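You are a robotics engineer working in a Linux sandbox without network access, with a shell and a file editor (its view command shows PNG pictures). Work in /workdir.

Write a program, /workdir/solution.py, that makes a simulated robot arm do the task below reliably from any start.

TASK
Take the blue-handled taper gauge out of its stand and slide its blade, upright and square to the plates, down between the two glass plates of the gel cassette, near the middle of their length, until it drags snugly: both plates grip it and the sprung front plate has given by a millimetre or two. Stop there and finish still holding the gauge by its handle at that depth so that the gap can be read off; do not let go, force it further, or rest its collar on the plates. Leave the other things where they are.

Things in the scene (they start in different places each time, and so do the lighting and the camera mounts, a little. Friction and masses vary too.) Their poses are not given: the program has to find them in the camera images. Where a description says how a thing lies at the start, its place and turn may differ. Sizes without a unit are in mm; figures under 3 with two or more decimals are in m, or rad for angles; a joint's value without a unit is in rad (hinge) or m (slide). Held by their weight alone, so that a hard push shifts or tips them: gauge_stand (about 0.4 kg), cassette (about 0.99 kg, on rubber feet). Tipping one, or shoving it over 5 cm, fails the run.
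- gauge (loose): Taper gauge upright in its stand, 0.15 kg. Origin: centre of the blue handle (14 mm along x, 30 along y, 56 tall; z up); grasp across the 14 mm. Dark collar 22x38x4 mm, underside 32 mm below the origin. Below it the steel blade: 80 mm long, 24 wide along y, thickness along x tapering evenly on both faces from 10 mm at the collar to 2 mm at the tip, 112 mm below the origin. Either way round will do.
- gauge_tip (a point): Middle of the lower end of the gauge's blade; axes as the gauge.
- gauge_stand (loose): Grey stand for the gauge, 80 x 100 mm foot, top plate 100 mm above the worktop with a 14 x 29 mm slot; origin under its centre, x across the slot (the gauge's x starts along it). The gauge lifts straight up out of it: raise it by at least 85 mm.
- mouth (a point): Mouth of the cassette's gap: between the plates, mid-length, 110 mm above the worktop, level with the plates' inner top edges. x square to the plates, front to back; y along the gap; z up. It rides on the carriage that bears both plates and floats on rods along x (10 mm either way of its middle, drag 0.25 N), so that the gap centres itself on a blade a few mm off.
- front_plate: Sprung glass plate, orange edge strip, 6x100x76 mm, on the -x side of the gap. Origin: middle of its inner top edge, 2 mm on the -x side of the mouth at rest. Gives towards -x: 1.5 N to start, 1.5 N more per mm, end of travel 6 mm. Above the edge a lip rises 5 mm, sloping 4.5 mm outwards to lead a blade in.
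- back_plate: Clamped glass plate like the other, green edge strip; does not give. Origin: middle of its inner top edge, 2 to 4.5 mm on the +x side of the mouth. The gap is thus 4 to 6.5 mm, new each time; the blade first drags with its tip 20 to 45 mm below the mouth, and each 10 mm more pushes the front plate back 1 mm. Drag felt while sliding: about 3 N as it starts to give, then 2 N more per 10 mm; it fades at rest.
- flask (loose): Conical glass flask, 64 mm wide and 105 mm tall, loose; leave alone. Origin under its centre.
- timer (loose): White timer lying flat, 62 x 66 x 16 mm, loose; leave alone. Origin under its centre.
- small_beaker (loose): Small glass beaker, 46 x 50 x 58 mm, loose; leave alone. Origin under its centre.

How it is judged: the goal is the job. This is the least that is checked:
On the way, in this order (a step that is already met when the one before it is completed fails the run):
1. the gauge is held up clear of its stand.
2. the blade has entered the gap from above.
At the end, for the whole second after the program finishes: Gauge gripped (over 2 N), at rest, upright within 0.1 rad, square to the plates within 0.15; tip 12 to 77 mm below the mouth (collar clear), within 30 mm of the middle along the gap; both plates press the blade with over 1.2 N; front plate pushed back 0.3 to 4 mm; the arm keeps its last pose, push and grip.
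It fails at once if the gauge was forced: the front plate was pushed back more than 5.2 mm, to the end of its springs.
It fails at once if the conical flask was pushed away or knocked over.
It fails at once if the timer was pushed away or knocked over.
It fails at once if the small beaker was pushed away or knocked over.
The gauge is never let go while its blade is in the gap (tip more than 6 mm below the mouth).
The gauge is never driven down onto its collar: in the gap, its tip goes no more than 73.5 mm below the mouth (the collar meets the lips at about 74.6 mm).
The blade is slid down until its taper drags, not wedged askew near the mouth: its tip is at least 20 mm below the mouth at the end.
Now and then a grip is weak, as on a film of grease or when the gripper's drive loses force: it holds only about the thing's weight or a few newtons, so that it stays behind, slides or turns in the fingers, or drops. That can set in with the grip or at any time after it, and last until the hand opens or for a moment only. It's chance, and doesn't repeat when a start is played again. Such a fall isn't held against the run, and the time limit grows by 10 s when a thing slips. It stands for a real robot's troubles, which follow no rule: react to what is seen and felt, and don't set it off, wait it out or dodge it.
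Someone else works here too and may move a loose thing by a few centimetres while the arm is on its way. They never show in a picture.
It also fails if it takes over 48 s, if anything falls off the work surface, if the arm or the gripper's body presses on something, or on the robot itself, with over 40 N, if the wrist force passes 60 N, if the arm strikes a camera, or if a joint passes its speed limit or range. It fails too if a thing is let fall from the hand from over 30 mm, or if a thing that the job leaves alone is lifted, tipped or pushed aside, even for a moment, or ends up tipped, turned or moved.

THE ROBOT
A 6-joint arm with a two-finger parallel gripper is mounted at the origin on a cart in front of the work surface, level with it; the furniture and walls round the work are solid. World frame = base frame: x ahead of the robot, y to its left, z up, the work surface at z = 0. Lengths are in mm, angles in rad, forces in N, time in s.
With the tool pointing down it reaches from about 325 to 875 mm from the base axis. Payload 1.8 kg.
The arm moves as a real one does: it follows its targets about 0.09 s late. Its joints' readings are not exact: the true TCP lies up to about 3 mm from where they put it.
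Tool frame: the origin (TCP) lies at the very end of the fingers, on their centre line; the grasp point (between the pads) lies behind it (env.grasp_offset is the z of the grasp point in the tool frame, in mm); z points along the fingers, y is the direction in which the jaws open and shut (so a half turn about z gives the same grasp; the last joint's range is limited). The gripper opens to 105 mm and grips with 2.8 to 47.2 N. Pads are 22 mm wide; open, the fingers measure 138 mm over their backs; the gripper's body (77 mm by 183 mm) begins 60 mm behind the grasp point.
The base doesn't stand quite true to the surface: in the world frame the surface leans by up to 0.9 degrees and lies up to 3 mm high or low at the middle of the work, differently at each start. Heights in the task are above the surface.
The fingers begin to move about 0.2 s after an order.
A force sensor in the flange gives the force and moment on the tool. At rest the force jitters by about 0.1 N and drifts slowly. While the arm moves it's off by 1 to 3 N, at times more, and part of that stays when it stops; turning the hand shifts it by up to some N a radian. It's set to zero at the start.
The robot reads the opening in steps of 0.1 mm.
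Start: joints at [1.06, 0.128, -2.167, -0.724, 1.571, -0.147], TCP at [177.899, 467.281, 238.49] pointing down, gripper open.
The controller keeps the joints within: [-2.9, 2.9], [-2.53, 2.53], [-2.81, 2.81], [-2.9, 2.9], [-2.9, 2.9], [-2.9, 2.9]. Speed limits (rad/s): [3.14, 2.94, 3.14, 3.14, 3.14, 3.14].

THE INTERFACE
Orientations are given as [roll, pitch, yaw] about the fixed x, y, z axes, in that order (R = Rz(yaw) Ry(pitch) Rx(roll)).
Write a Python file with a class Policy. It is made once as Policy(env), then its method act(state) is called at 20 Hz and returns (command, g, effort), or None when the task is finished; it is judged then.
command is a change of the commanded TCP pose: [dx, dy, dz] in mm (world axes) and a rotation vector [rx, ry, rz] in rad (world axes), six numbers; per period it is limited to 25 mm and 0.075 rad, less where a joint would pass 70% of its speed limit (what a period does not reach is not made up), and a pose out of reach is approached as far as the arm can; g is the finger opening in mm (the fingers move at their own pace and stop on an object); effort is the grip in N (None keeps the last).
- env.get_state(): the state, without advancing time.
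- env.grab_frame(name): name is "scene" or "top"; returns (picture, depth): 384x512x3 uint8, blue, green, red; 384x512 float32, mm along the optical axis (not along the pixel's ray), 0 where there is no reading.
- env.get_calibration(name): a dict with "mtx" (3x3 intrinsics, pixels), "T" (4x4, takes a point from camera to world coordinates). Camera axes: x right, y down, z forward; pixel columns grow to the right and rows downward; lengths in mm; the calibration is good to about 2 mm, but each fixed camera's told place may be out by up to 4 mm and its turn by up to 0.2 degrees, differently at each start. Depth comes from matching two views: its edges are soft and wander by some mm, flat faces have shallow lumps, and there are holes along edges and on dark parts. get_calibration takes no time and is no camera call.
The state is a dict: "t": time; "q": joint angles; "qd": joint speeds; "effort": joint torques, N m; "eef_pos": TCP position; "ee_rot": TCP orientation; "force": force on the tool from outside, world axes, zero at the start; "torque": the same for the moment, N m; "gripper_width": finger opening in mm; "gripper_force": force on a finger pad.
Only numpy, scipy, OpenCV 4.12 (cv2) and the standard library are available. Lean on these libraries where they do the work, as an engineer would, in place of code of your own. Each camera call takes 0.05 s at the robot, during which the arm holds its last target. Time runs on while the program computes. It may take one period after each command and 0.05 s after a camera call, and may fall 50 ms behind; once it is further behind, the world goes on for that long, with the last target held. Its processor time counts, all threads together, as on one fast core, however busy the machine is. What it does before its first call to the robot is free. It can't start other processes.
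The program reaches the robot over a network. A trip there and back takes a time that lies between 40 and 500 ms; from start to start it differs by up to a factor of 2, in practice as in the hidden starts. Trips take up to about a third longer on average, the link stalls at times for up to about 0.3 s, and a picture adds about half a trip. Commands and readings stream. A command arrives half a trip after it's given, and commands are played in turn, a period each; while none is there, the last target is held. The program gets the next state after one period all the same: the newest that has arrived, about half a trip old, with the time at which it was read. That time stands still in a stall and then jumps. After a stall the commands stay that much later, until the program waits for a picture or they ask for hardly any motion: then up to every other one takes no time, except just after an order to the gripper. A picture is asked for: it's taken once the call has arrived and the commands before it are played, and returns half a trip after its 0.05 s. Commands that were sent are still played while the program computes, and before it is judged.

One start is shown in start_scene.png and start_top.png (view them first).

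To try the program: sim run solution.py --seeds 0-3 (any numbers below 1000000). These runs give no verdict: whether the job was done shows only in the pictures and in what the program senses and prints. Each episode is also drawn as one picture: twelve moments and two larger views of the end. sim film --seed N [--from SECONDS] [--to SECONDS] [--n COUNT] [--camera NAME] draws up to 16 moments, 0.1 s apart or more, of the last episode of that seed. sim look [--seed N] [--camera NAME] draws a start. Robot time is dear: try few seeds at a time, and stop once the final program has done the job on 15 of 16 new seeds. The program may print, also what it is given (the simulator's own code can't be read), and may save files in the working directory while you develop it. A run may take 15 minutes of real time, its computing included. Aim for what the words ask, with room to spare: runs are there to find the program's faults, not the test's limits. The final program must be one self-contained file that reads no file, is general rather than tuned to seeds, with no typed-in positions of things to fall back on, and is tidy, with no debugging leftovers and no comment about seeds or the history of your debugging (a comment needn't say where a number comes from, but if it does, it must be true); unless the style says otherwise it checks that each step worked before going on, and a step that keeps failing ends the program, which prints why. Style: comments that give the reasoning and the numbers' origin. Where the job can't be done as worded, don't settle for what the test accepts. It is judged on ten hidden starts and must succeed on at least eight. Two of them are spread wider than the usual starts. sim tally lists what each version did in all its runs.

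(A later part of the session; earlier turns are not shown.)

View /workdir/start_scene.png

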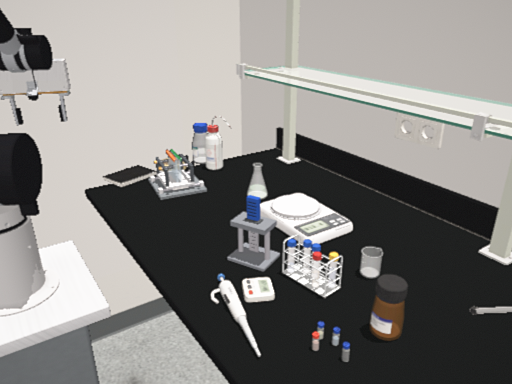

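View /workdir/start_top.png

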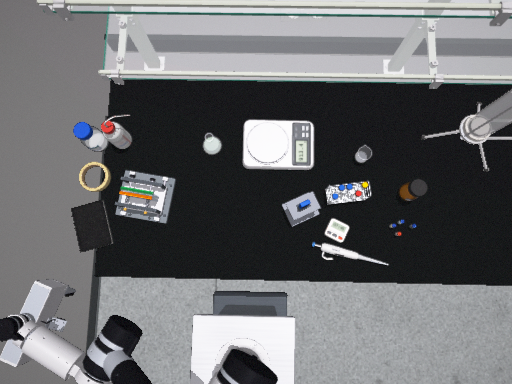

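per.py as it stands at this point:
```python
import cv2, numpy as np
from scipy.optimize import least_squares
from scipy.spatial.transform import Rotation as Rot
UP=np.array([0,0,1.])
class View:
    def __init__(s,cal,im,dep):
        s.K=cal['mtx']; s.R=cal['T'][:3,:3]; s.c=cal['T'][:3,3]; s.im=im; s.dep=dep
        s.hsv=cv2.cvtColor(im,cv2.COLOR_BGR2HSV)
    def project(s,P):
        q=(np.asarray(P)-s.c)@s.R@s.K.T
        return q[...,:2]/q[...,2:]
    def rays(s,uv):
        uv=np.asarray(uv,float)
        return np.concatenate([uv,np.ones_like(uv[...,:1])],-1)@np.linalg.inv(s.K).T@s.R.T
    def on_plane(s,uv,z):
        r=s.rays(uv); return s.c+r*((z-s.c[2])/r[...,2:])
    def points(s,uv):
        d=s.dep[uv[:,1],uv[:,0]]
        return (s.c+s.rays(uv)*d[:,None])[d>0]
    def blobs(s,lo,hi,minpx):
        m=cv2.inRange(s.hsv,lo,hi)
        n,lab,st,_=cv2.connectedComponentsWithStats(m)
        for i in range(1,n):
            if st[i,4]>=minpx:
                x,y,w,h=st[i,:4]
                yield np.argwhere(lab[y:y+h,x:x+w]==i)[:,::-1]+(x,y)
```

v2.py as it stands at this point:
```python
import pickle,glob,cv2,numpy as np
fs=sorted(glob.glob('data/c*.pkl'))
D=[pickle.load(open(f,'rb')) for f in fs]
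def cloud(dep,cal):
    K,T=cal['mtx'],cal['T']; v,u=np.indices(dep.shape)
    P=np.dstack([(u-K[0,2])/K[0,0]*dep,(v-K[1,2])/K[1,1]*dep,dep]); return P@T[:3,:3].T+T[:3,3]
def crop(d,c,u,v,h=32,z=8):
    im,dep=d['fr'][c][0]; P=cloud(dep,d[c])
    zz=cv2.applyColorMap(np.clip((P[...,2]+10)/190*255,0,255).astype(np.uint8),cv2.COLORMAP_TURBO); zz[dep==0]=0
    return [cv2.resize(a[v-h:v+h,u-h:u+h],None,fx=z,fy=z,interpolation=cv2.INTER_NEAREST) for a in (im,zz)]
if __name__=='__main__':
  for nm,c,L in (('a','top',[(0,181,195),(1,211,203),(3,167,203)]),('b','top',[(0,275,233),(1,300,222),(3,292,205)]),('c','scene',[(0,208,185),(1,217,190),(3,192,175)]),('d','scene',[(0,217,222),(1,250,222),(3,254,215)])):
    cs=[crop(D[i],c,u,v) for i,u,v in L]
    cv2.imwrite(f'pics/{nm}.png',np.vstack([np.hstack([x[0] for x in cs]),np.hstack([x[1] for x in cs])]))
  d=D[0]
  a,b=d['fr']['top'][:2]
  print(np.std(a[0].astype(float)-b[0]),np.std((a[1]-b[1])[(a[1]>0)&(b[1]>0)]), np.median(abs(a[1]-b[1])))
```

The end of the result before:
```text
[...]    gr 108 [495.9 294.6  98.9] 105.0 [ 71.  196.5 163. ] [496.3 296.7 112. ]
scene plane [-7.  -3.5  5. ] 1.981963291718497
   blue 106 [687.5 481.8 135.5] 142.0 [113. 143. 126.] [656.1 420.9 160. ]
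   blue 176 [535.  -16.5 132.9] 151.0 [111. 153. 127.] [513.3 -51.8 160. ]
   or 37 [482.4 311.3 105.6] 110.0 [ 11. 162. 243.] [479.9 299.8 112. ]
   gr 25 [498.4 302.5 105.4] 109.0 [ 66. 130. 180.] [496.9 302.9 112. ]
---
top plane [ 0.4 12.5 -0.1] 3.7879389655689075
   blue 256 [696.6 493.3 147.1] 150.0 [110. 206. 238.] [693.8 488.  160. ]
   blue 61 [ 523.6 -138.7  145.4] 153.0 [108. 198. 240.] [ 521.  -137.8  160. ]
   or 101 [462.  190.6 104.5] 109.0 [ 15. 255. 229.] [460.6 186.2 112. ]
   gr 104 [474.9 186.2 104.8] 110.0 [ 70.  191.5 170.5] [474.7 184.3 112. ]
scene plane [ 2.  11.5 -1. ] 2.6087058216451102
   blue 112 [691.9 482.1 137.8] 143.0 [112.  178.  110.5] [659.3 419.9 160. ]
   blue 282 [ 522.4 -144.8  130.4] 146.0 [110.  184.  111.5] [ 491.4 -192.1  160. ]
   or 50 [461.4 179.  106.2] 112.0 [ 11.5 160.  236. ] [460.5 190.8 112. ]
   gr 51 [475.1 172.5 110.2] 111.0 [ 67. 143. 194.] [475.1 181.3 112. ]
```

```bash
cd /workdir; cat >> per.py <<'E'

BLUE=((100,110,50),(120,255,255)); ORANGE=((5,120,120),(24,255,255)); GREEN=((55,90,70),(85,255,255))
HANDLE=np.array([14,30,56.])
CORN=np.array([[i,j,k] for i in(-.5,.5) for j in(-.5,.5) for k in(-.5,.5)])
def rz(a): return Rot.from_euler('z',a).as_matrix()
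def coverage(view,px,weights,pad=3):
    """soft mask round a blob"""
    m=np.zeros(view.dep.shape,np.uint8); m[px[:,1],px[:,0]]=1
    m=cv2.dilate(m,np.ones((2*pad+1,)*2,np.uint8))
    ch=view.im.astype(np.float32)@np.float32(weights)
    uv=np.argwhere(m)[:,::-1]
    return uv,ch
def inside(view,corners,uv):
    h=cv2.convexHull(view.project(corners).astype(np.float32),returnPoints=False)[:,0]
    p=view.project(corners)[h]; e=np.roll(p,-1,0)-p
    n=np.c_[-e[:,1],e[:,0]]/np.linalg.norm(e,axis=1)[:,None]
    d=(uv@n.T-(p*n).sum(1)).min(1)
    return d
def blue_alpha(view,px):
    uv,ch=coverage(view,px,(1,0,-1),2)
    full=np.percentile(ch[px[:,1],px[:,0]],40)
    return uv,np.clip(ch[uv[:,1],uv[:,0]]/full,0,1)
E
cat > t2.py <<'E'
from per import *
from v2 import D
import time
np.set_printoptions(precision=2,suppress=True,linewidth=170)
out=[]
for d in D:
    print('---')
    T,S=[View(d[c],*d['fr'][c][0]) for c in ('top','scene')]
    bs=[]
    for v in (T,S):
        b=[b for b in v.blobs(*BLUE,30) if len(v.points(b)) and 130<np.percentile(v.points(b)[:,2],80)<185 and np.median(v.points(b)[:,1])<400][0]; bs.append(b)
    al=[blue_alpha(v,b) for v,b in zip((T,S),bs)]
    c0=T.on_plane(bs[0],150).mean(0); c0[2]=132
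    xy=T.on_plane(bs[0],150)[:,:2]; w,V=np.linalg.eigh(np.cov(xy.T)); y0=np.arctan(V[1,0]/V[0,0])
    def res(p,which=(0,1)):
        r=[]
        for i in which:
            v=(T,S)[i]; uv,a=al[i]
            C=(CORN*HANDLE)@rz(p[0]).T+c0
            r.append(np.clip(.5+(inside(v,C,uv-p[1+2*i:3+2*i])+p[5+i])/1.4,0,1)-a)
        return np.concatenate(r)
    for wh in ((0,),(1,),(0,1)):
        t=time.time();f=least_squares(res,[y0,0,0,0,0,0,0],args=(wh,),x_scale=[.1,1,1,1,1,1,1]); print(wh,np.degrees([y0,f.x[0]]),f.x[1:],np.std(f.fun).round(3),round(time.time()-t,3))
    # stand yaw from silhouette edges
    u,v_=T.project(c0).astype(int); g=cv2.cvtColor(T.im,cv2.COLOR_BGR2GRAY)[v_-25:v_+28,u-26:u+26]
    vv,uu=np.indices(T.dep.shape); uv=np.c_[uu.ravel(),vv.ravel()]; P=T.points(uv); Q=P[(np.hypot(*(P-c0)[:,:2].T)<65)&(P[:,2]>80)]
    r=cv2.minAreaRect(Q[:,:2].astype(np.float32)); print('stand',np.array(r[0]),c0,np.array(r[1]),r[2])
    # strips
    L=[]
    for col,w in ((ORANGE,(-1,0,1)),(GREEN,(-.5,1,-.5))):
        b=[b for b in T.blobs(*col,50) if len(T.points(b)) and 90<np.percentile(T.points(b)[:,2],80)<135 and np.ptp(T.on_plane(b,112),axis=0).max()>70 and np.ptp(T.on_plane(b,112),axis=0).max()<120][0]
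        uv,ch=coverage(T,b,w,1); a=ch[uv[:,1],uv[:,0]]; a=np.clip(a/np.percentile(ch[b[:,1],b[:,0]],50),0,1); a[a<.15]=0
        p=T.on_plane(uv,113)[:,:2]; m=np.average(p,0,a); w,V=np.linalg.eigh(np.cov(p.T,aweights=a)); L.append((m,V[:,0])); print(m,np.sqrt(12*w),np.degrees(np.arctan(V[1,0]/V[0,0])), a.sum()*9/100)
    print('sep',abs((L[1][0]-L[0][0])@L[0][1]))
E
python3 t2.py
```

```text
---
(0,) [-20.78 -20.18] [ 0.27 -0.63  0.    0.   -0.44  0.  ] 0.126 0.02
(1,) [-20.78 -22.89] [-18.06  40.33  -0.56   1.67   0.    -0.43] 0.088 0.008
(0, 1) [-20.78 -22.35] [ 0.33 -0.58 -0.56  1.7  -0.45 -0.47] 0.105 0.014
stand [414.34 -89.89] [410.66 -89.36 132.  ] [83.07 53.45] 67.20193481445312
[529.61 213.82] [10.38 99.24] 3.6365915724896127 9.283799
[544.54 215.37] [10.15 99.86] 4.027097431234744 9.119189
sep 15.000155180877288
---
(0,) [24.66 23.63] [ 0.69 -0.75  0.    0.   -0.33  0.  ] 0.098 0.016
(1,) [24.66 15.02] [-0.    0.    0.2  -1.74  0.   -0.18] 0.142 0.016
(0, 1) [24.66 21.07] [ 0.66 -0.75  0.19 -1.75 -0.37 -0.29] 0.142 0.018
stand [ 470.07 -158.84] [ 467.64 -158.61  132.  ] [57.19 90.43] 26.450040817260742
[530.93 124.05] [ 9.9  99.54] -22.38423494077175 9.112026
[546.1 118.8] [  9.91 100.7 ] -22.44109783213357 9.096923
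sep 16.0281552793145
---
(0,) [-17.51 -23.23] [ 0.72 -1.16 -0.38  0.   -0.16  0.  ] 0.152 0.021
(1,) [-17.51 -26.84] [-5.01 17.33  4.18  0.19  0.   -0.55] 0.104 0.018
(0, 1) [-17.51 -26.42] [ 0.69 -1.1   4.19  0.2  -0.12 -0.58] 0.124 0.017
stand [ 529.65 -150.16] [ 526.83 -148.4   132.  ] [82.29 53.28] 62.24018096923828
[507.85 248.05] [10.66 99.63] 20.416711784346735 9.802832
[522.13 253.47] [ 10.45 100.83] 20.4435810520795 9.529065
sep 15.270984441820875
---
(0,) [16.03 10.45] [ 0.35 -1.42  0.    0.   -0.59  0.  ] 0.15 0.011
(1,) [16.03  4.47] [ 0.   -0.   -1.26  0.33  0.   -0.16] 0.122 0.016
(0, 1) [16.03  6.13] [ 0.36 -1.37 -1.26  0.33 -0.57 -0.21] 0.136 0.02
stand [ 502.39 -148.42] [ 498.42 -147.43  132.  ] [56.46 88.41] 7.751984596252441
[518.79 261.71] [  9.61 100.92] -18.79448445479929 8.544001
[533.55 256.84] [ 10.12 101.4 ] -18.740067047976517 9.056544
sep 15.545507947696494
---
(0,) [-1.83  6.4 ] [-0.37 -1.38  0.    0.   -0.04  0.  ] 0.191 0.019
(1,) [-1.83 -2.91] [-0.   -0.    0.74 -2.03 -0.   -0.11] 0.114 0.012
(0, 1) [-1.83 -1.36] [-0.3  -1.3   0.73 -2.03  0.03 -0.17] 0.151 0.015
stand [536.95  -9.18] [534.67 -10.26 132.  ] [57.33 87.32] 3.3431994915008545
[482.9  301.55] [ 9.29 98.88] -19.466802018262594 8.8088
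[496.53 296.42] [  9.72 100.21] -19.56293078859281 9.2662325
sep 14.554454679950199
---
(0,) [34.74 28.63] [ 0.88 -1.56  0.    0.   -0.89  0.  ] 0.103 0.013
(1,) [34.74 33.41] [ 0.   -0.    1.74  0.23  0.   -0.49] 0.155 0.02
(0, 1) [34.74 28.57] [ 0.87 -1.57  1.63  0.23 -0.9  -0.55] 0.149 0.022
stand [ 524.51 -140.81] [ 523.04 -138.62  132.  ] [54.19 89.59] 26.911006927490234
[460.41 185.46] [ 9.54 99.98] -10.08303281834569 8.63084
[474.65 183.19] [ 10.01 100.09] -10.136673212824858 9.088794
sep 14.40961307433131
```

```bash
cd /workdir; cat per.py > exp1.py; cat >> exp1.py <<'E'
import pickle,os
def down(yaw): return Rot.from_euler('xyz',[np.pi,0,yaw])
class Policy:
    def __init__(s,env):
        s.env=env; s.cal={c:env.get_calibration(c) for c in('top','scene')}
        st=env.get_state(); s.p=st['eef_pos'].copy(); s.r=Rot.from_euler('xyz',st['ee_rot']); s.g=105; s.eff=40
        s.log=[]; s.fr=[]; s.gen=s.run(); s.ph=''
    def act(s,st):
        s.st=st; s.log.append(dict(st,cp=s.p.copy(),ph=s.ph))
        r=next(s.gen,None)
        if r is None:
            pickle.dump(dict(log=s.log,fr=s.fr,cal=s.cal),open('data/e%d.pkl'%int(s.cal['top']['T'][0,3]*1000),'wb'))
        return r
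    def look(s,c,tag):
        im,dep=s.env.grab_frame(c); s.fr.append((tag,c,im,dep,s.env.get_state())); return View(s.cal[c],im,dep)
    def step(s,p,r):
        c=np.r_[p-s.p,(r*s.r.inv()).as_rotvec()]; s.p=p; s.r=r; return c,s.g,s.eff
    def wait(s,T):
        for _ in range(round(T*20)): yield s.step(s.p,s.r)
    def move(s,p,r=None,v=300,w=1.3):
        p0,r0=s.p,s.r; r=r0 if r is None else r; rv=(r*r0.inv()).as_rotvec(); p=np.array(p,float)
        n=int(np.ceil(20*max(1.5*np.linalg.norm(p-p0)/v,1.5*np.linalg.norm(rv)/w,.3)))
        for k in range(1,n+1):
            a=k/n; a=a*a*(3-2*a); yield s.step(p0+a*(p-p0),Rot.from_rotvec(a*rv)*r0)
    def run(s):
        T,S=s.look('top','0'),s.look('scene','0')
        bs=[[b for b in v.blobs(*BLUE,30) if len(v.points(b)) and 130<np.percentile(v.points(b)[:,2],80)<185 and np.median(v.points(b)[:,1])<400][0] for v in (T,S)]
        c0=T.on_plane(bs[0],146).mean(0); c0[2]=132
        vv,uu=np.indices(T.dep.shape); P=T.points(np.c_[uu.ravel(),vv.ravel()]); Q=P[(np.hypot(*(P-c0)[:,:2].T)<60)&(P[:,2]>80)]
        w,V=np.linalg.eigh(np.cov(Q[:,:2].T)); yg=np.arctan(V[1,0]/V[0,0])
        L=[]
        for col,w in ((ORANGE,(-1,0,1)),(GREEN,(-.5,1,-.5))):
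            b=[b for b in T.blobs(*col,50) if len(T.points(b)) and 90<np.percentile(T.points(b)[:,2],80)<135 and 70<np.ptp(T.on_plane(b,112),axis=0).max()<120][0]
            uv,ch=coverage(T,b,w,1); a=ch[uv[:,1],uv[:,0]]; a=np.clip(a/np.percentile(ch[b[:,1],b[:,0]],50),0,1); a[a<.15]=0
            p=T.on_plane(uv,113)[:,:2]; m=np.average(p,0,a); w,V=np.linalg.eigh(np.cov(p.T,aweights=a)); L.append((m,V[:,0]))
        m=(L[0][0]+L[1][0])/2; yc=np.arctan(L[0][1][1]/L[0][1][0])
        print(c0,yg,m,yc,'sep',abs((L[1][0]-L[0][0])@L[0][1]))
        s.g=50; s.ph='go'
        yield from s.move([*c0[:2],200],down(yg+np.pi/2),v=400)
        yield from s.wait(.4); s.look('top','hov'); s.look('scene','hov'); s.ph='desc'
        yield from s.move([*c0[:2],114],v=120)
        yield from s.wait(.5); s.look('scene','pre'); s.ph='close'; s.g=0
        yield from s.wait(1.5); s.look('scene','closed'); s.ph='lift'
        yield from s.move([*c0[:2],230],v=120)
        yield from s.wait(.5); s.look('top','lift'); s.look('scene','lift'); s.ph='carry'
        yield from s.move([*m,222],down(yc+np.pi/2),v=300)
        yield from s.wait(.6); s.look('top','over'); s.look('scene','over'); s.ph='ins'
        yield from s.wait(.3); f0=s.st['force'][2]
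        while s.p[2]>200-52 and s.st['force'][2]-f0<12:
            yield s.step(s.p-[0,0,.6],s.r)
        s.ph='end'
        yield from s.wait(1.5); s.look('top','end'); s.look('scene','end')
E
sim run exp1.py --seeds 0-2; ls data pics
```

```text
seed 0: ran (21.78 s)
  peaks (forces smoothed over 0.04 s; joint_speed as a share of its limit): {'wrist_N': 3.7, 'joint_speed': 0.5}
  printed:
    [ 468.06461585 -159.02442709  132.        ] 0.41555403809766234 [538.51721253 121.42612166] -0.390678600256425 sep 16.0281552793145
seed 1: ran (22.8 s)
  peaks (forces smoothed over 0.04 s; joint_speed as a share of its limit): {'wrist_N': 4.71, 'joint_speed': 0.32}
  printed:
    [ 527.38785636 -148.78427445  132.        ] -0.4813316112091075 [514.98784881 250.75915566] 0.356338843067577 sep 15.270984441820875
seed 2: ran (22.19 s)
  peaks (forces smoothed over 0.04 s; joint_speed as a share of its limit): {'wrist_N': 2.43, 'joint_speed': 0.42}; upsets: ['cassette was moved 19 mm at 14.8 s']
  printed:
    [ 498.99100563 -147.73808356  132.        ] 0.13158094658744227 [526.1696986  259.27215838] -0.32802563495113896 sep 15.545507947696494
seed 0 drawn, picture: /workdir/pics/film_9_0.png
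seed 1 drawn, picture: /workdir/pics/film_9_1.png
seed 2 drawn, picture: /workdir/pics/film_9_2.png
3 run
data:
c00_314584.pkl
c01_333705.pkl
c02_352895.pkl
c03_316368.pkl
c04_349632.pkl
c05_311560.pkl
e316368.pkl
e333705.pkl
e352895.pkl

pics:
a.png
all_scene.png
all_top.png
b.png
c.png
d.png
film_9_0.png
film_9_1.png
film_9_2.png
```

View /workdir/pics/film_9_0.png

```bash
cd /workdir; cat > v3.py <<'E'
import pickle,sys,cv2,numpy as np
from per import View
np.set_printoptions(precision=2,suppress=True,linewidth=170)
def plot(series,W=1500,H=200):
    ims=[]
    for nm,t,ys in series:
        im=np.full((H,W,3),255,np.uint8); ys=np.array(ys).reshape(len(t),-1); lo,hi=ys.min(),ys.max()+1e-6
        X=((t-t[0])/(t[-1]-t[0])*(W-60)+50).astype(int)
        for s in range(int(t[0])+1,int(t[-1])+1):
            x=int((s-t[0])/(t[-1]-t[0])*(W-60)+50); cv2.line(im,(x,0),(x,H),(225,225,225)); cv2.putText(im,str(s),(x,H-2),0,.35,(0,0,0))
        for v in np.linspace(lo,hi,5):
            y=int(H-15-(v-lo)/(hi-lo)*(H-25)); cv2.line(im,(50,y),(W,y),(225,225,225)); cv2.putText(im,'%.2f'%v,(0,y),0,.38,(0,0,0))
        for y,c in zip(ys.T,[(0,0,255),(0,160,0),(255,0,0)]):
            cv2.polylines(im,[np.c_[X,(H-15-(y-lo)/(hi-lo)*(H-25)).astype(int)]],False,c)
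        cv2.putText(im,nm,(60,15),0,.5,(0,0,0)); ims.append(im)
    return np.vstack(ims)
if __name__=='__main__':
  rows=[];pl=[]
  for f in ('333705','352895','316368'):
    d=pickle.load(open(f'data/e{f}.pkl','rb')); L=d['log']; t=np.array([l['t'] for l in L])
    pl+=[('F',t,[l['force'] for l in L]),('z',t,[l['eef_pos'][2] for l in L])]
    row=[]
    for tag,c,im,dep,st in d['fr']:
        if tag in('0',): continue
        v=View(d['cal'][c],im,dep); u,w=v.project(st['eef_pos']-[0,0,10]).astype(int)
        print(tag,c,st['t'],st['eef_pos'],st['gripper_width'],st['gripper_force'],st['force'],st['torque'])
        if (tag,c) in (('hov','top'),('pre','scene'),('lift','scene'),('over','top'),('over','scene'),('end','scene')):
            row.append(cv2.resize(cv2.getRectSubPix(im,(100,130),(float(u),float(w))),None,fx=3,fy=3,interpolation=cv2.INTER_NEAREST))
    rows.append(np.hstack(row))
  cv2.imwrite('pics/a.png',np.vstack(rows)); cv2.imwrite('pics/b.png',plot(pl))
E
python3 v3.py
```

View /workdir/pics/a.png

View /workdir/pics/b.png

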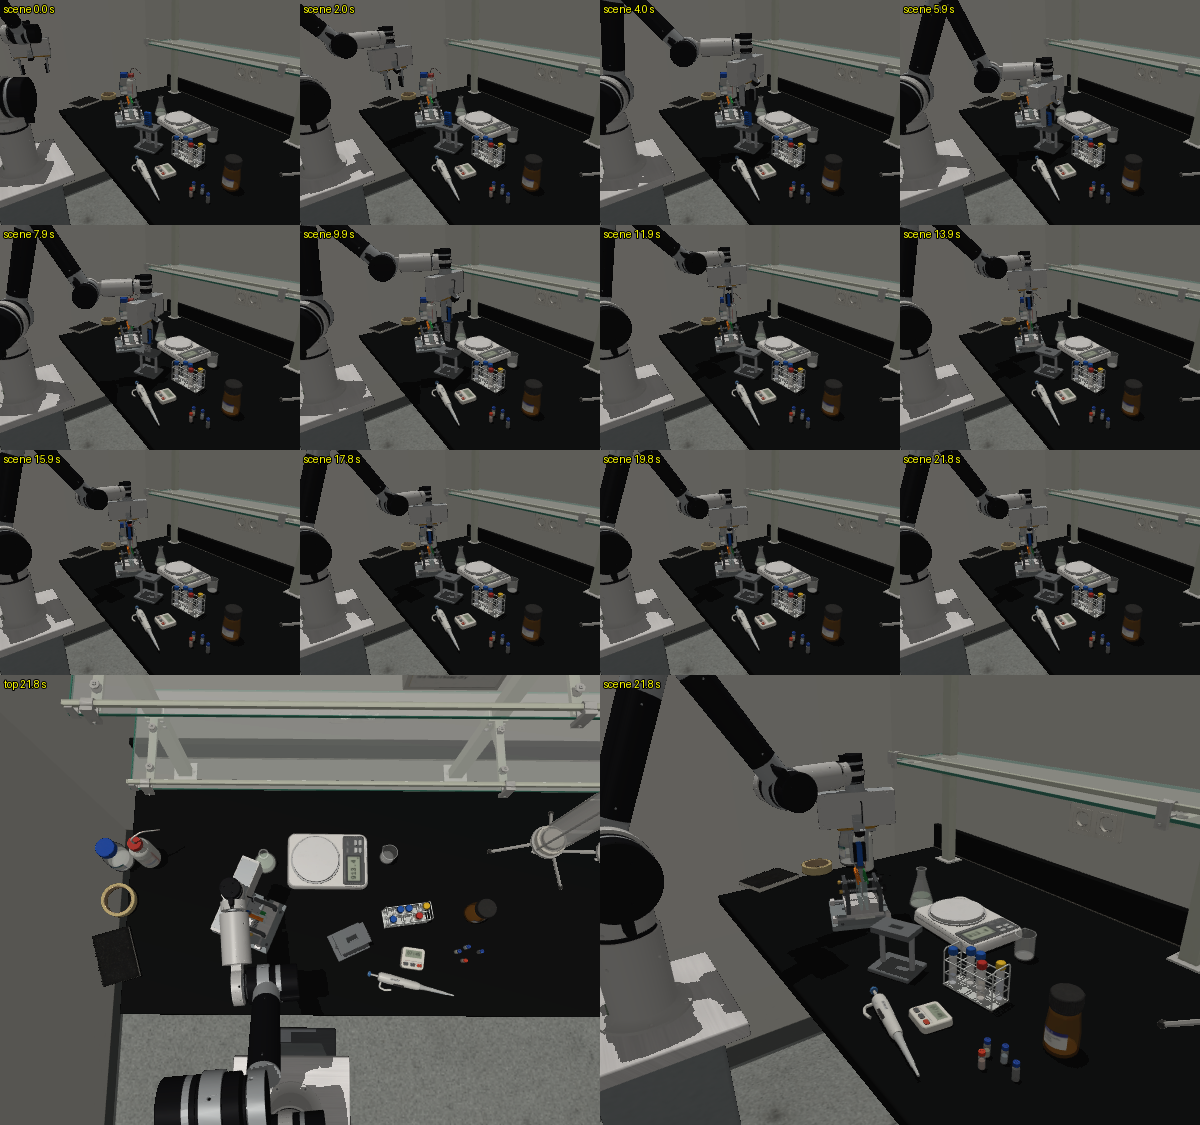

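```text
hov top 3.5417 [ 468.5  -158.19  201.4 ] 50.0 0.0 [-8.22 -1.37 -0.18] [-0.05  0.3  -0.  ]
hov scene 3.7417 [ 468.43 -158.15  200.82] 50.0 0.0 [-8.51 -1.55  0.06] [-0.06  0.29 -0.  ]
pre scene 5.5417 [ 467.95 -158.75  113.8 ] 50.0 0.0 [-7.97 -1.93 -0.  ] [-0.05  0.28 -0.  ]
closed scene 7.2333 [ 468.04 -158.88  114.89] 13.875 39.944241642951965 [-8.98 -2.98 -1.55] [-0.36  0.5  -0.  ]
lift top 9.3833 [ 468.21 -158.89  231.48] 13.875 39.94455814361572 [-8.09 -1.25 -2.56] [-0.05  0.28 -0.  ]
lift scene 9.575 [ 468.25 -158.91  231.53] 13.875 39.9445116519928 [-8.26 -1.53 -2.51] [-0.04  0.29  0.01]
over top 11.8167 [538.57 122.33 222.66] 13.875 39.94440793991089 [ 0.26 -0.42 -2.18] [-0.   -0.01 -0.  ]
over scene 12.0083 [538.57 122.32 222.66] 13.875 39.944196939468384 [ 0.18 -0.53 -2.11] [-0.01  0.    0.  ]
end top 20.25 [538.76 121.89 148.24] 13.875 39.94523763656616 [-0.8  -2.87  2.02] [-0.7   0.23 -0.05]
end scene 20.4417 [538.76 121.89 148.24] 13.875 39.94495511054993 [-0.61 -2.75  1.96] [-0.72  0.22 -0.05]
hov top 3.725 [ 527.65 -148.53  201.79] 50.0 0.0 [-0.74  0.19  0.15] [ 0.   -0.01  0.01]
hov scene 3.95 [ 527.6  -148.51  200.76] 50.0 0.0 [-0.79 -0.01  0.07] [-0.    0.01  0.02]
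pre scene 5.7833 [ 527.38 -148.4   113.93] 50.0 0.0 [-0.42 -0.21  0.48] [ 0.   -0.    0.02]
closed scene 7.5167 [ 528.05 -148.7   115.34] 13.875 39.9885356426239 [ 0.38 -0.76 -1.96] [-0.11 -0.24  0.02]
lift top 9.7 [ 527.59 -148.49  231.35] 13.875 39.987786412239075 [-0.72 -0.38 -1.77] [0. 0. 0.]
lift scene 9.925 [ 527.63 -148.5   231.39] 13.875 39.987337589263916 [-0.78 -0.34 -1.67] [0.   0.01 0.  ]
over top 12.7583 [515.1  251.66 223.3 ] 13.875 39.987271428108215 [ 2.63  4.35 -1.28] [ 0.03  0.01 -0.05]
over scene 12.9833 [515.12 251.66 223.19] 13.875 39.987056851387024 [ 2.88  3.86 -1.27] [ 0.04  0.   -0.05]
end top 21.2167 [515.33 251.08 148.25] 13.875 39.988176226615906 [4.34 0.81 3.16] [-0.78 -0.36 -0.11]
end scene 21.4417 [515.34 251.08 148.25] 13.875 39.9884819984436 [3.92 0.87 2.83] [-0.79 -0.36 -0.11]
hov top 3.525 [ 499.27 -147.16  201.55] 50.0 0.0 [ 0.36  1.24 -0.2 ] [-0.    0.01  0.02]
hov scene 3.7 [ 499.34 -147.18  201.36] 50.0 0.0 [0.14 1.13 0.41] [-0.   -0.    0.02]
pre scene 5.4833 [ 499.05 -147.04  113.88] 50.0 0.0 [0.37 1.52 0.38] [-0.    0.01  0.02]
closed scene 7.1583 [ 498.74 -147.68  114.73] 14.0 6.246994659304619 [-0.51  1.43 -0.22] [0.05 0.18 0.04]
lift top 9.2833 [ 499.15 -147.74  231.43] 0.5 0.0 [ 0.42  0.82 -0.7 ] [-0.01  0.01  0.  ]
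lift scene 9.4583 [ 499.17 -147.76  231.46] 0.5 0.0 [ 0.31  1.28 -0.22] [-0.01  0.01  0.01]
over top 12.2833 [526.44 259.72 222.68] 0.5 0.0 [ 0.17 -0.42  0.2 ] [-0.01 -0.   -0.  ]
over scene 12.4667 [526.45 259.72 222.68] 0.5 0.0 [ 0.18 -0.58  0.12] [ 0.    0.   -0.01]
end top 20.6833 [526.5  259.47 148.16] 0.5 0.0 [0.02 0.23 0.37] [-0.01 -0.01 -0.  ]
end scene 20.85 [526.5  259.47 148.16] 0.5 0.0 [0.   0.24 0.4 ] [-0.01 -0.01  0.  ]
```

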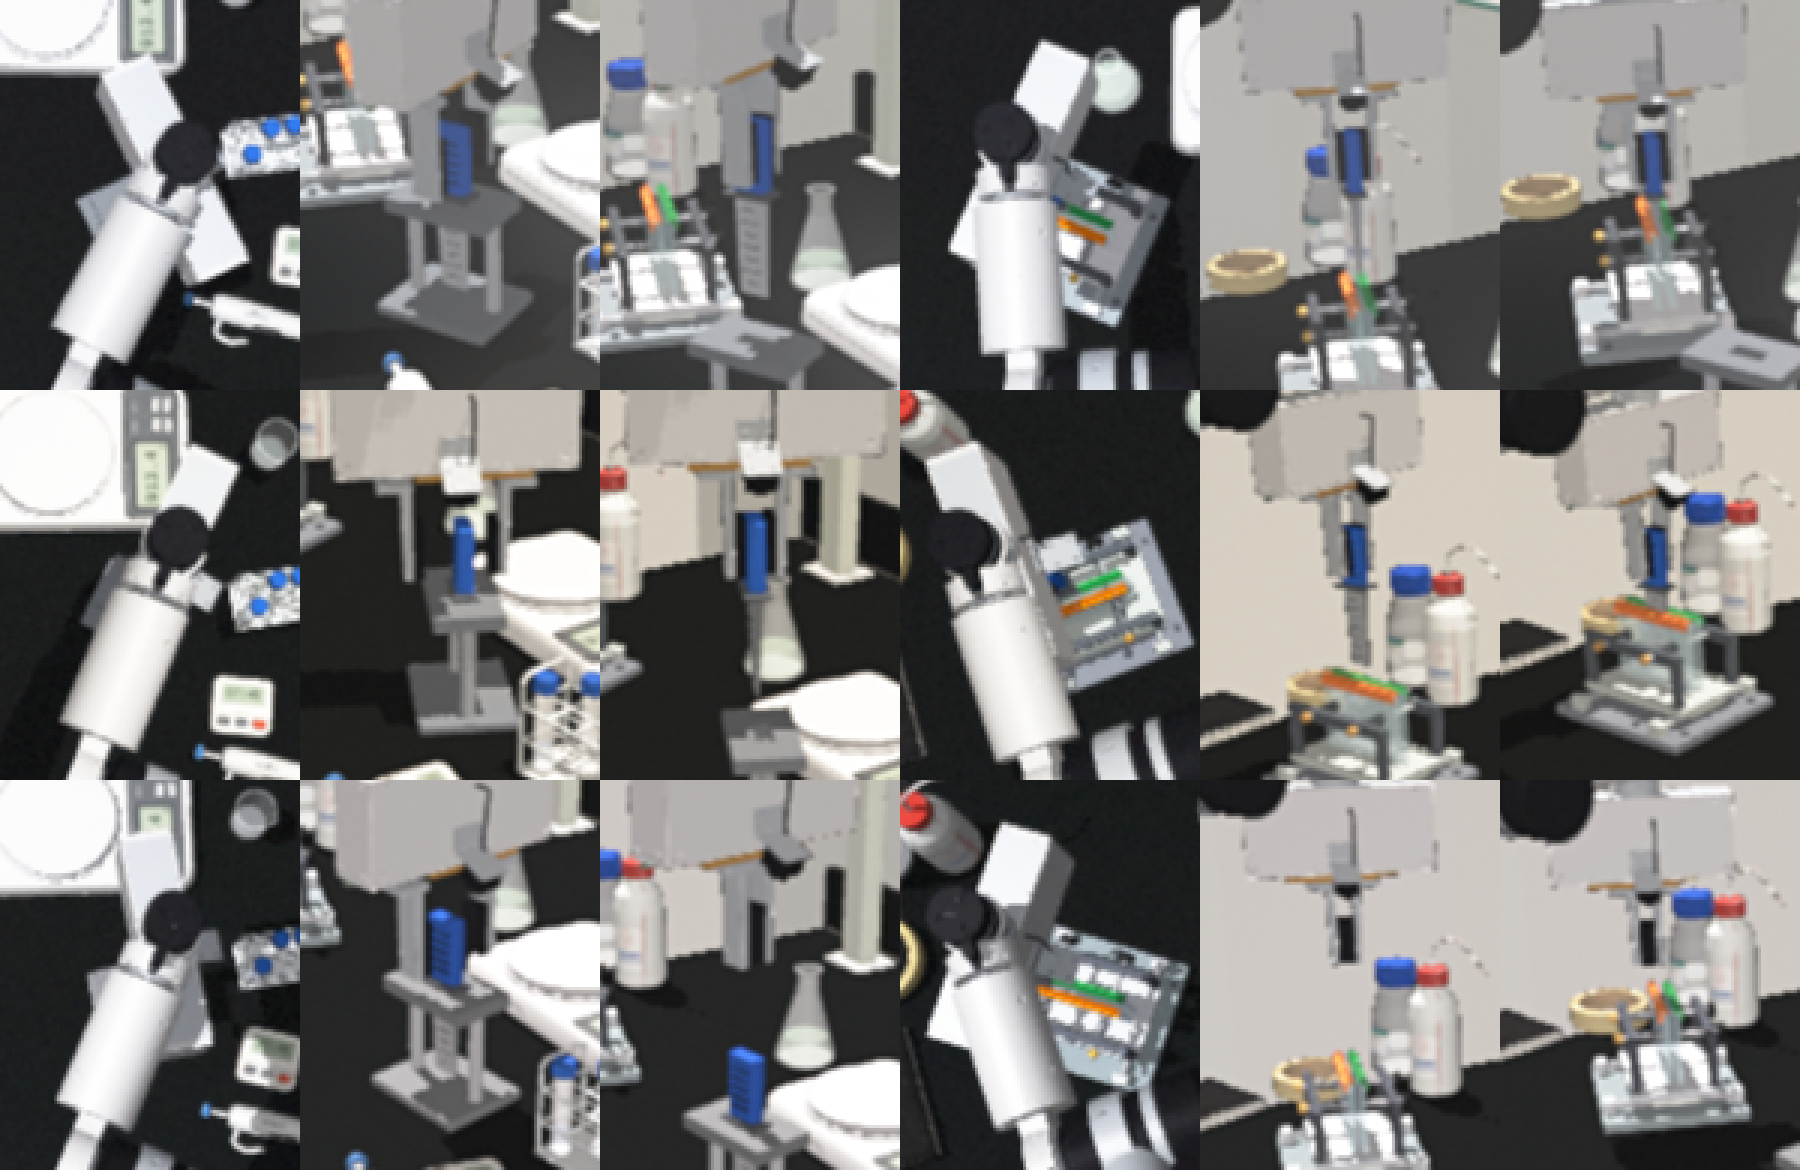

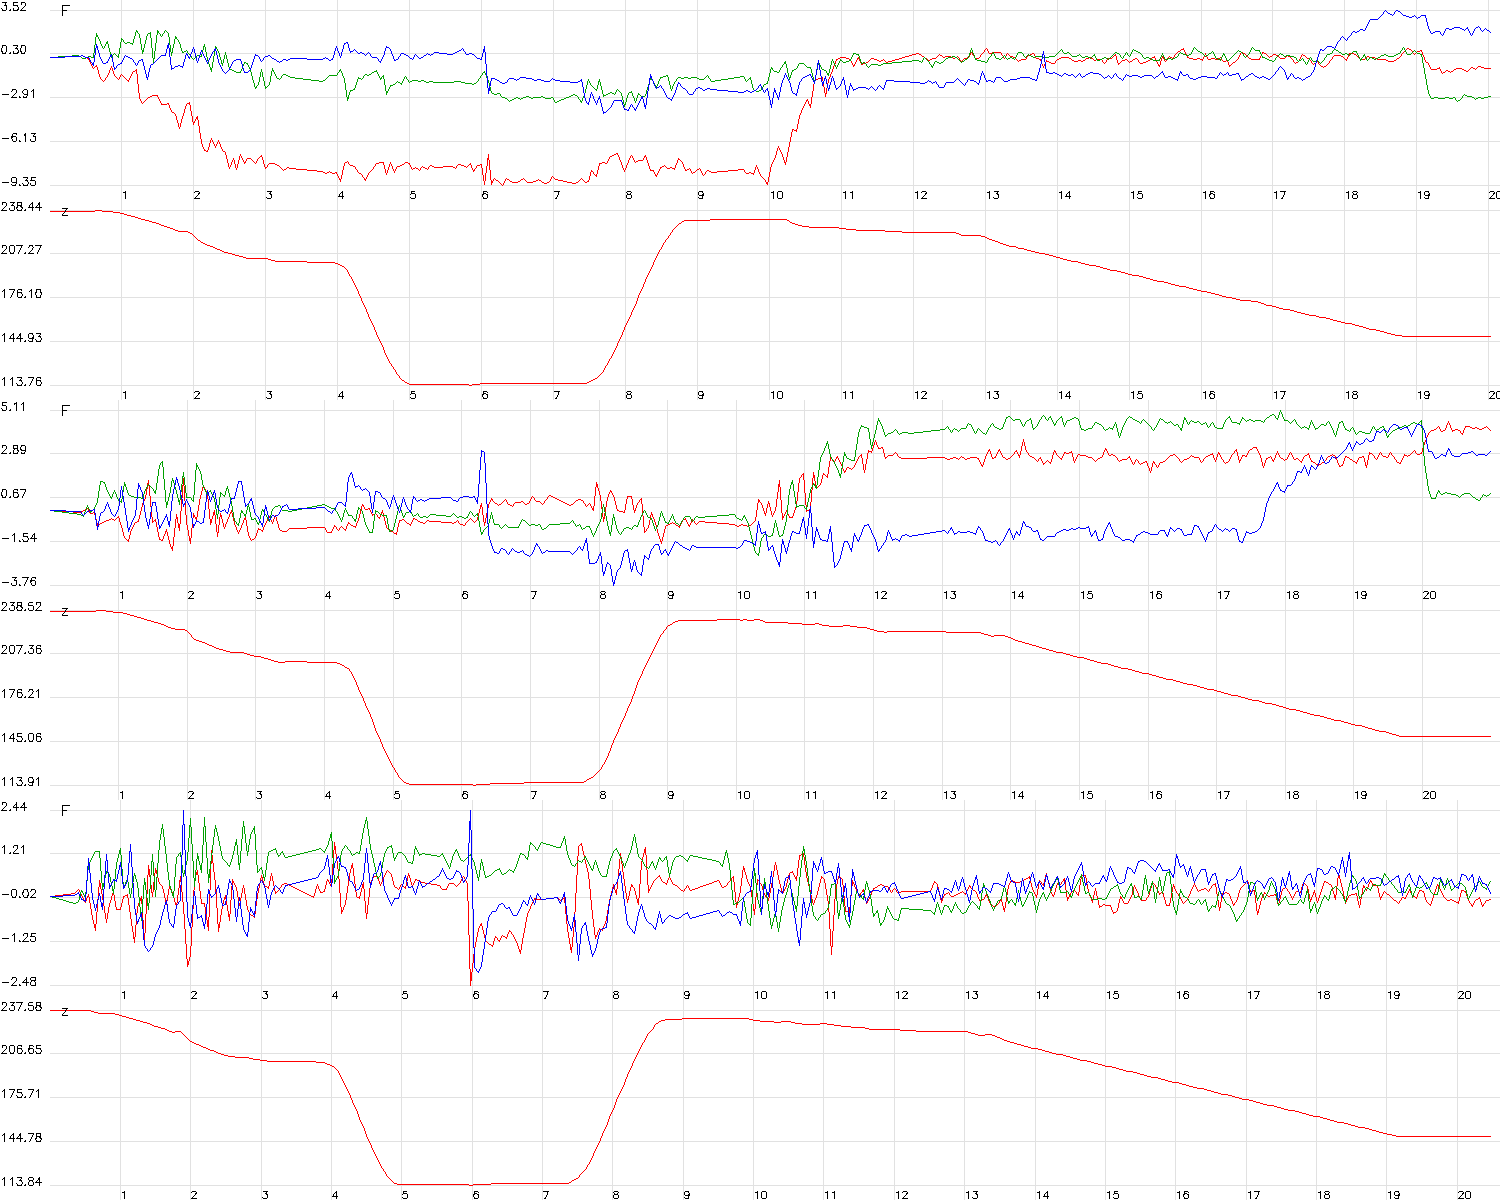

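```bash
cd /workdir; cat > v4.py <<'E'
import pickle,numpy as np
from v3 import *
d=pickle.load(open('data/e316368.pkl','rb')); L=d['log']
for l in L:
    if 5.6<l['t']<8.5: print(round(l['t'],2),l['eef_pos'][2].round(1),l['gripper_width'],round(l['gripper_force'],1),l['force'],l['torque'])
for l in L:
    if 14.7<l['t']<14.9: print(l['t'],l['eef_pos'])
pl=[]
for f in ('333705','352895'):
    d=pickle.load(open(f'data/e{f}.pkl','rb')); L=[l for l in d['log'] if l['ph'] in('ins','end')]; t=np.array([l['t'] for l in L])
    pl+=[('Fz',t,[l['force'][2] for l in L]),('T',t,[l['torque'] for l in L]),('err',t,[l['eef_pos']-l['cp'] for l in L])]
    print([(l['eef_pos'][2].round(1),l['force'][2].round(1)) for l in L[85:130]].__repr__().replace('np.float64',''))
    print(np.array([l['q'] for l in d['log']]).min(0),np.array([l['q'] for l in d['log']]).max(0), L[-1]['ee_rot'])
cv2.imwrite('pics/b.png',plot(pl))
E
python3 v4.py
```

View /workdir/pics/b.png

```text
5.63 113.9 50.0 0.0 [0.21 0.99 0.55] [-0.01  0.    0.02]
5.68 113.9 50.0 0.0 [0.39 0.8  0.49] [-0.    0.01  0.02]
5.73 113.9 50.0 0.0 [0.37 1.18 0.53] [-0.01  0.    0.01]
5.78 113.9 49.25 0.0 [0.29 1.33 0.73] [-0.01 -0.01  0.01]
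5.83 113.9 43.50000000000001 0.0 [0.41 1.04 0.66] [-0.    0.    0.02]
5.88 113.8 35.25 0.0 [0.57 0.98 0.41] [ 0.   -0.    0.01]
5.93 113.9 26.25 0.0 [0.38 1.11 0.58] [-0.01 -0.01  0.02]
5.98 113.8 16.875 1.3 [-2.48  1.18  2.44] [-0.03  0.52  0.  ]
6.03 113.9 13.875 40.0 [-1.49  0.95 -1.99] [-0.09  0.33  0.03]
6.08 114.1 13.875 40.0 [-0.92  0.47 -2.13] [-0.09  0.26  0.03]
6.13 114.3 13.875 40.0 [-0.75  1.05 -1.94] [-0.02  0.26  0.03]
6.18 114.4 13.875 40.0 [-1.22  0.53 -1.18] [-0.1   0.32  0.03]
6.23 114.5 14.0 8.8 [-1.32  0.57 -0.57] [-0.1   0.39  0.02]
6.28 114.6 14.0 6.5 [-1.41  0.66 -0.41] [-0.1   0.39  0.02]
6.33 114.7 14.0 6.3 [-1.11  0.75 -0.41] [-0.04  0.38  0.03]
6.38 114.7 14.0 6.3 [-1.25  0.79 -0.23] [-0.04  0.38  0.02]
6.43 114.7 14.0 6.2 [-1.1   0.62 -0.19] [-0.04  0.38  0.03]
6.48 114.7 14.0 6.2 [-1.19  0.7  -0.33] [-0.04  0.38  0.03]
6.53 114.7 14.0 6.2 [-0.95  0.77 -0.3 ] [-0.04  0.37  0.03]
6.58 114.7 14.0 6.2 [-1.1   0.68 -0.54] [-0.05  0.39  0.02]
6.63 114.7 14.0 6.2 [-1.27  0.89 -0.53] [-0.05  0.38  0.03]
6.68 114.7 14.0 6.2 [-1.61  1.21 -0.32] [0.01 0.42 0.04]
6.73 114.7 14.0 6.2 [-1.08  1.19 -0.11] [0.03 0.39 0.05]
6.78 114.7 14.0 6.2 [-0.51  1.04 -0.24] [0.04 0.26 0.05]
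6.83 114.7 14.0 6.2 [-0.3   1.52  0.04] [0.06 0.2  0.04]
6.88 114.7 14.0 6.2 [-0.04  1.4  -0.22] [0.06 0.18 0.04]
6.93 114.7 14.0 6.2 [-0.06  1.31  0.09] [0.06 0.18 0.04]
6.98 114.7 14.0 6.2 [-0.09  1.52 -0.08] [0.07 0.17 0.05]
7.21 114.7 14.0 6.2 [-0.03  1.38 -0.03] [0.07 0.17 0.04]
7.26 114.7 14.0 6.2 [-0.11  1.38 -0.2 ] [0.06 0.18 0.04]
7.31 114.7 14.0 6.2 [-0.02  1.69  0.13] [0.05 0.18 0.05]
7.36 115.0 14.0 6.2 [-0.91  1.2  -0.65] [-0.05  0.31  0.03]
7.41 116.0 14.0 6.2 [-1.57  0.91 -0.94] [-0.06  0.39  0.03]
7.46 117.8 14.0 6.2 [-0.69  0.86 -0.51] [-0.07  0.31  0.03]
7.51 119.4 14.0 6.2 [ 1.42  1.03 -1.8 ] [ 0.   -0.1   0.03]
7.56 121.7 14.0 6.2 [ 1.51  0.98 -0.88] [ 0.02 -0.2   0.01]
7.61 124.5 14.0 6.2 [ 0.96  1.12 -0.71] [ 0.02 -0.06  0.01]
7.66 128.6 14.0 6.2 [ 0.64  0.93 -1.18] [-0.01  0.1   0.01]
7.71 133.5 14.0 6.2 [-0.52  0.74 -1.68] [-0.03  0.15  0.02]
7.76 138.7 14.0 6.2 [-1.17  1.01 -1.51] [-0.02  0.13  0.01]
7.81 144.0 14.0 6.2 [-0.88  0.68 -1.  ] [-0.03  0.12  0.01]
7.86 149.5 13.875 6.2 [-0.94  0.58 -0.88] [-0.01  0.06  0.01]
7.91 155.2 13.375 5.9 [-0.65  0.57 -0.87] [-0.02  0.05  0.02]
7.96 161.2 4.75 0.0 [-0.12  0.97 -0.14] [-0.    0.02  0.01]
8.01 167.3 1.6250000000000002 0.0 [0.33 1.27 0.26] [-0.    0.01  0.01]
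8.06 173.4 0.625 0.0 [0.06 1.35 0.37] [-0.02  0.    0.02]
8.11 179.4 0.5 0.0 [1.22 1.14 0.71] [-0.01  0.01  0.  ]
8.16 185.4 0.5 0.0 [ 0.4   0.83 -0.16] [-0.    0.01  0.01]
8.21 191.2 0.5 0.0 [-0.16  1.05 -0.77] [-0.01  0.02  0.03]
8.26 196.9 0.5 0.0 [ 0.35  1.35 -0.91] [-0.01  0.02  0.01]
8.31 202.4 0.5 0.0 [ 0.25  1.74 -1.02] [-0.    0.01  0.01]
8.36 207.5 0.5 0.0 [-0.23  1.14 -0.48] [-0.02  0.01  0.01]
8.41 212.3 0.5 0.0 [ 0.92  1.04 -0.21] [-0.    0.02  0.03]
8.46 216.7 0.5 0.0 [ 1.37  0.85 -0.6 ] [0.   0.03 0.03]
14.7167 [526.53 259.58 201.57]
14.7667 [526.53 259.58 200.97]
14.8167 [526.53 259.58 200.37]
14.8667 [526.53 259.58 199.77]
[((177.0), (-1.3)), ((176.4), (-1.1)), ((176.0), (-1.3)), ((176.0), (-1.3)), ((174.6), (-1.1)), ((174.1), (-1.6)), ((173.9), (-1.4)), ((173.8), (-1.2)), ((173.4), (-1.2)), ((173.0), (-1.4)), ((172.3), (-1.5)), ((171.6), (-1.4)), ((170.7), (-1.5)), ((170.2), (-1.6)), ((169.6), (-1.3)), ((169.0), (-1.0)), ((168.4), (-0.7)), ((167.7), (-0.9)), ((167.3), (-1.6)), ((166.7), (-1.2)), ((166.1), (-1.5)), ((165.5), (-1.5)), ((164.9), (-1.7)), ((164.2), (-1.4)), ((163.6), (-1.3)), ((163.2), (-1.0)), ((162.7), (-0.0)), ((162.2), (0.6)), ((161.8), (0.5)), ((161.2), (0.8)), ((160.5), (0.9)), ((159.9), (0.7)), ((159.1), (1.2)), ((158.5), (1.5)), ((157.8), (1.3)), ((157.3), (1.6)), ((156.6), (2.0)), ((156.0), (1.9)), ((155.4), (2.1)), ((154.8), (2.0)), ((154.2), (2.4)), ((153.7), (2.8)), ((153.1), (2.9)), ((152.5), (2.8)), ((151.9), (3.1))]
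[-0.48 -0.21 -2.56 -1.21  1.57 -2.46] [ 1.06  0.45 -2.04 -0.72  1.57 -0.15] [ 3.14 -0.    1.18]
[((177.4), (-0.9)), ((176.8), (-1.5)), ((176.2), (-1.6)), ((175.6), (-1.0)), ((175.0), (-1.1)), ((174.4), (-1.1)), ((173.8), (-1.0)), ((173.2), (-0.9)), ((172.7), (-0.5)), ((172.1), (0.3)), ((171.7), (0.8)), ((171.2), (1.0)), ((170.6), (1.4)), ((169.9), (1.0)), ((169.3), (0.9)), ((168.7), (1.3)), ((168.0), (1.3)), ((167.4), (1.6)), ((166.8), (2.0)), ((166.1), (2.0)), ((165.5), (2.3)), ((164.9), (1.8)), ((164.3), (2.3)), ((163.7), (2.1)), ((163.1), (2.4)), ((162.5), (2.8)), ((161.9), (2.4)), ((161.3), (2.4)), ((160.7), (2.8)), ((160.1), (2.7)), ((159.5), (2.8)), ((158.9), (2.9)), ((158.3), (3.1)), ((157.7), (3.4)), ((157.1), (3.1)), ((156.5), (3.5)), ((155.9), (3.4)), ((155.3), (3.4)), ((154.7), (3.6)), ((154.1), (3.5)), ((153.5), (3.6)), ((152.9), (4.0)), ((152.3), (4.0)), ((151.7), (4.1)), ((151.1), (4.0))]
[-0.41 -0.13 -2.49 -1.11  1.57 -1.6 ] [ 1.06  0.52 -1.97 -0.72  1.57 -0.15] [ 3.14 -0.    1.93]
```

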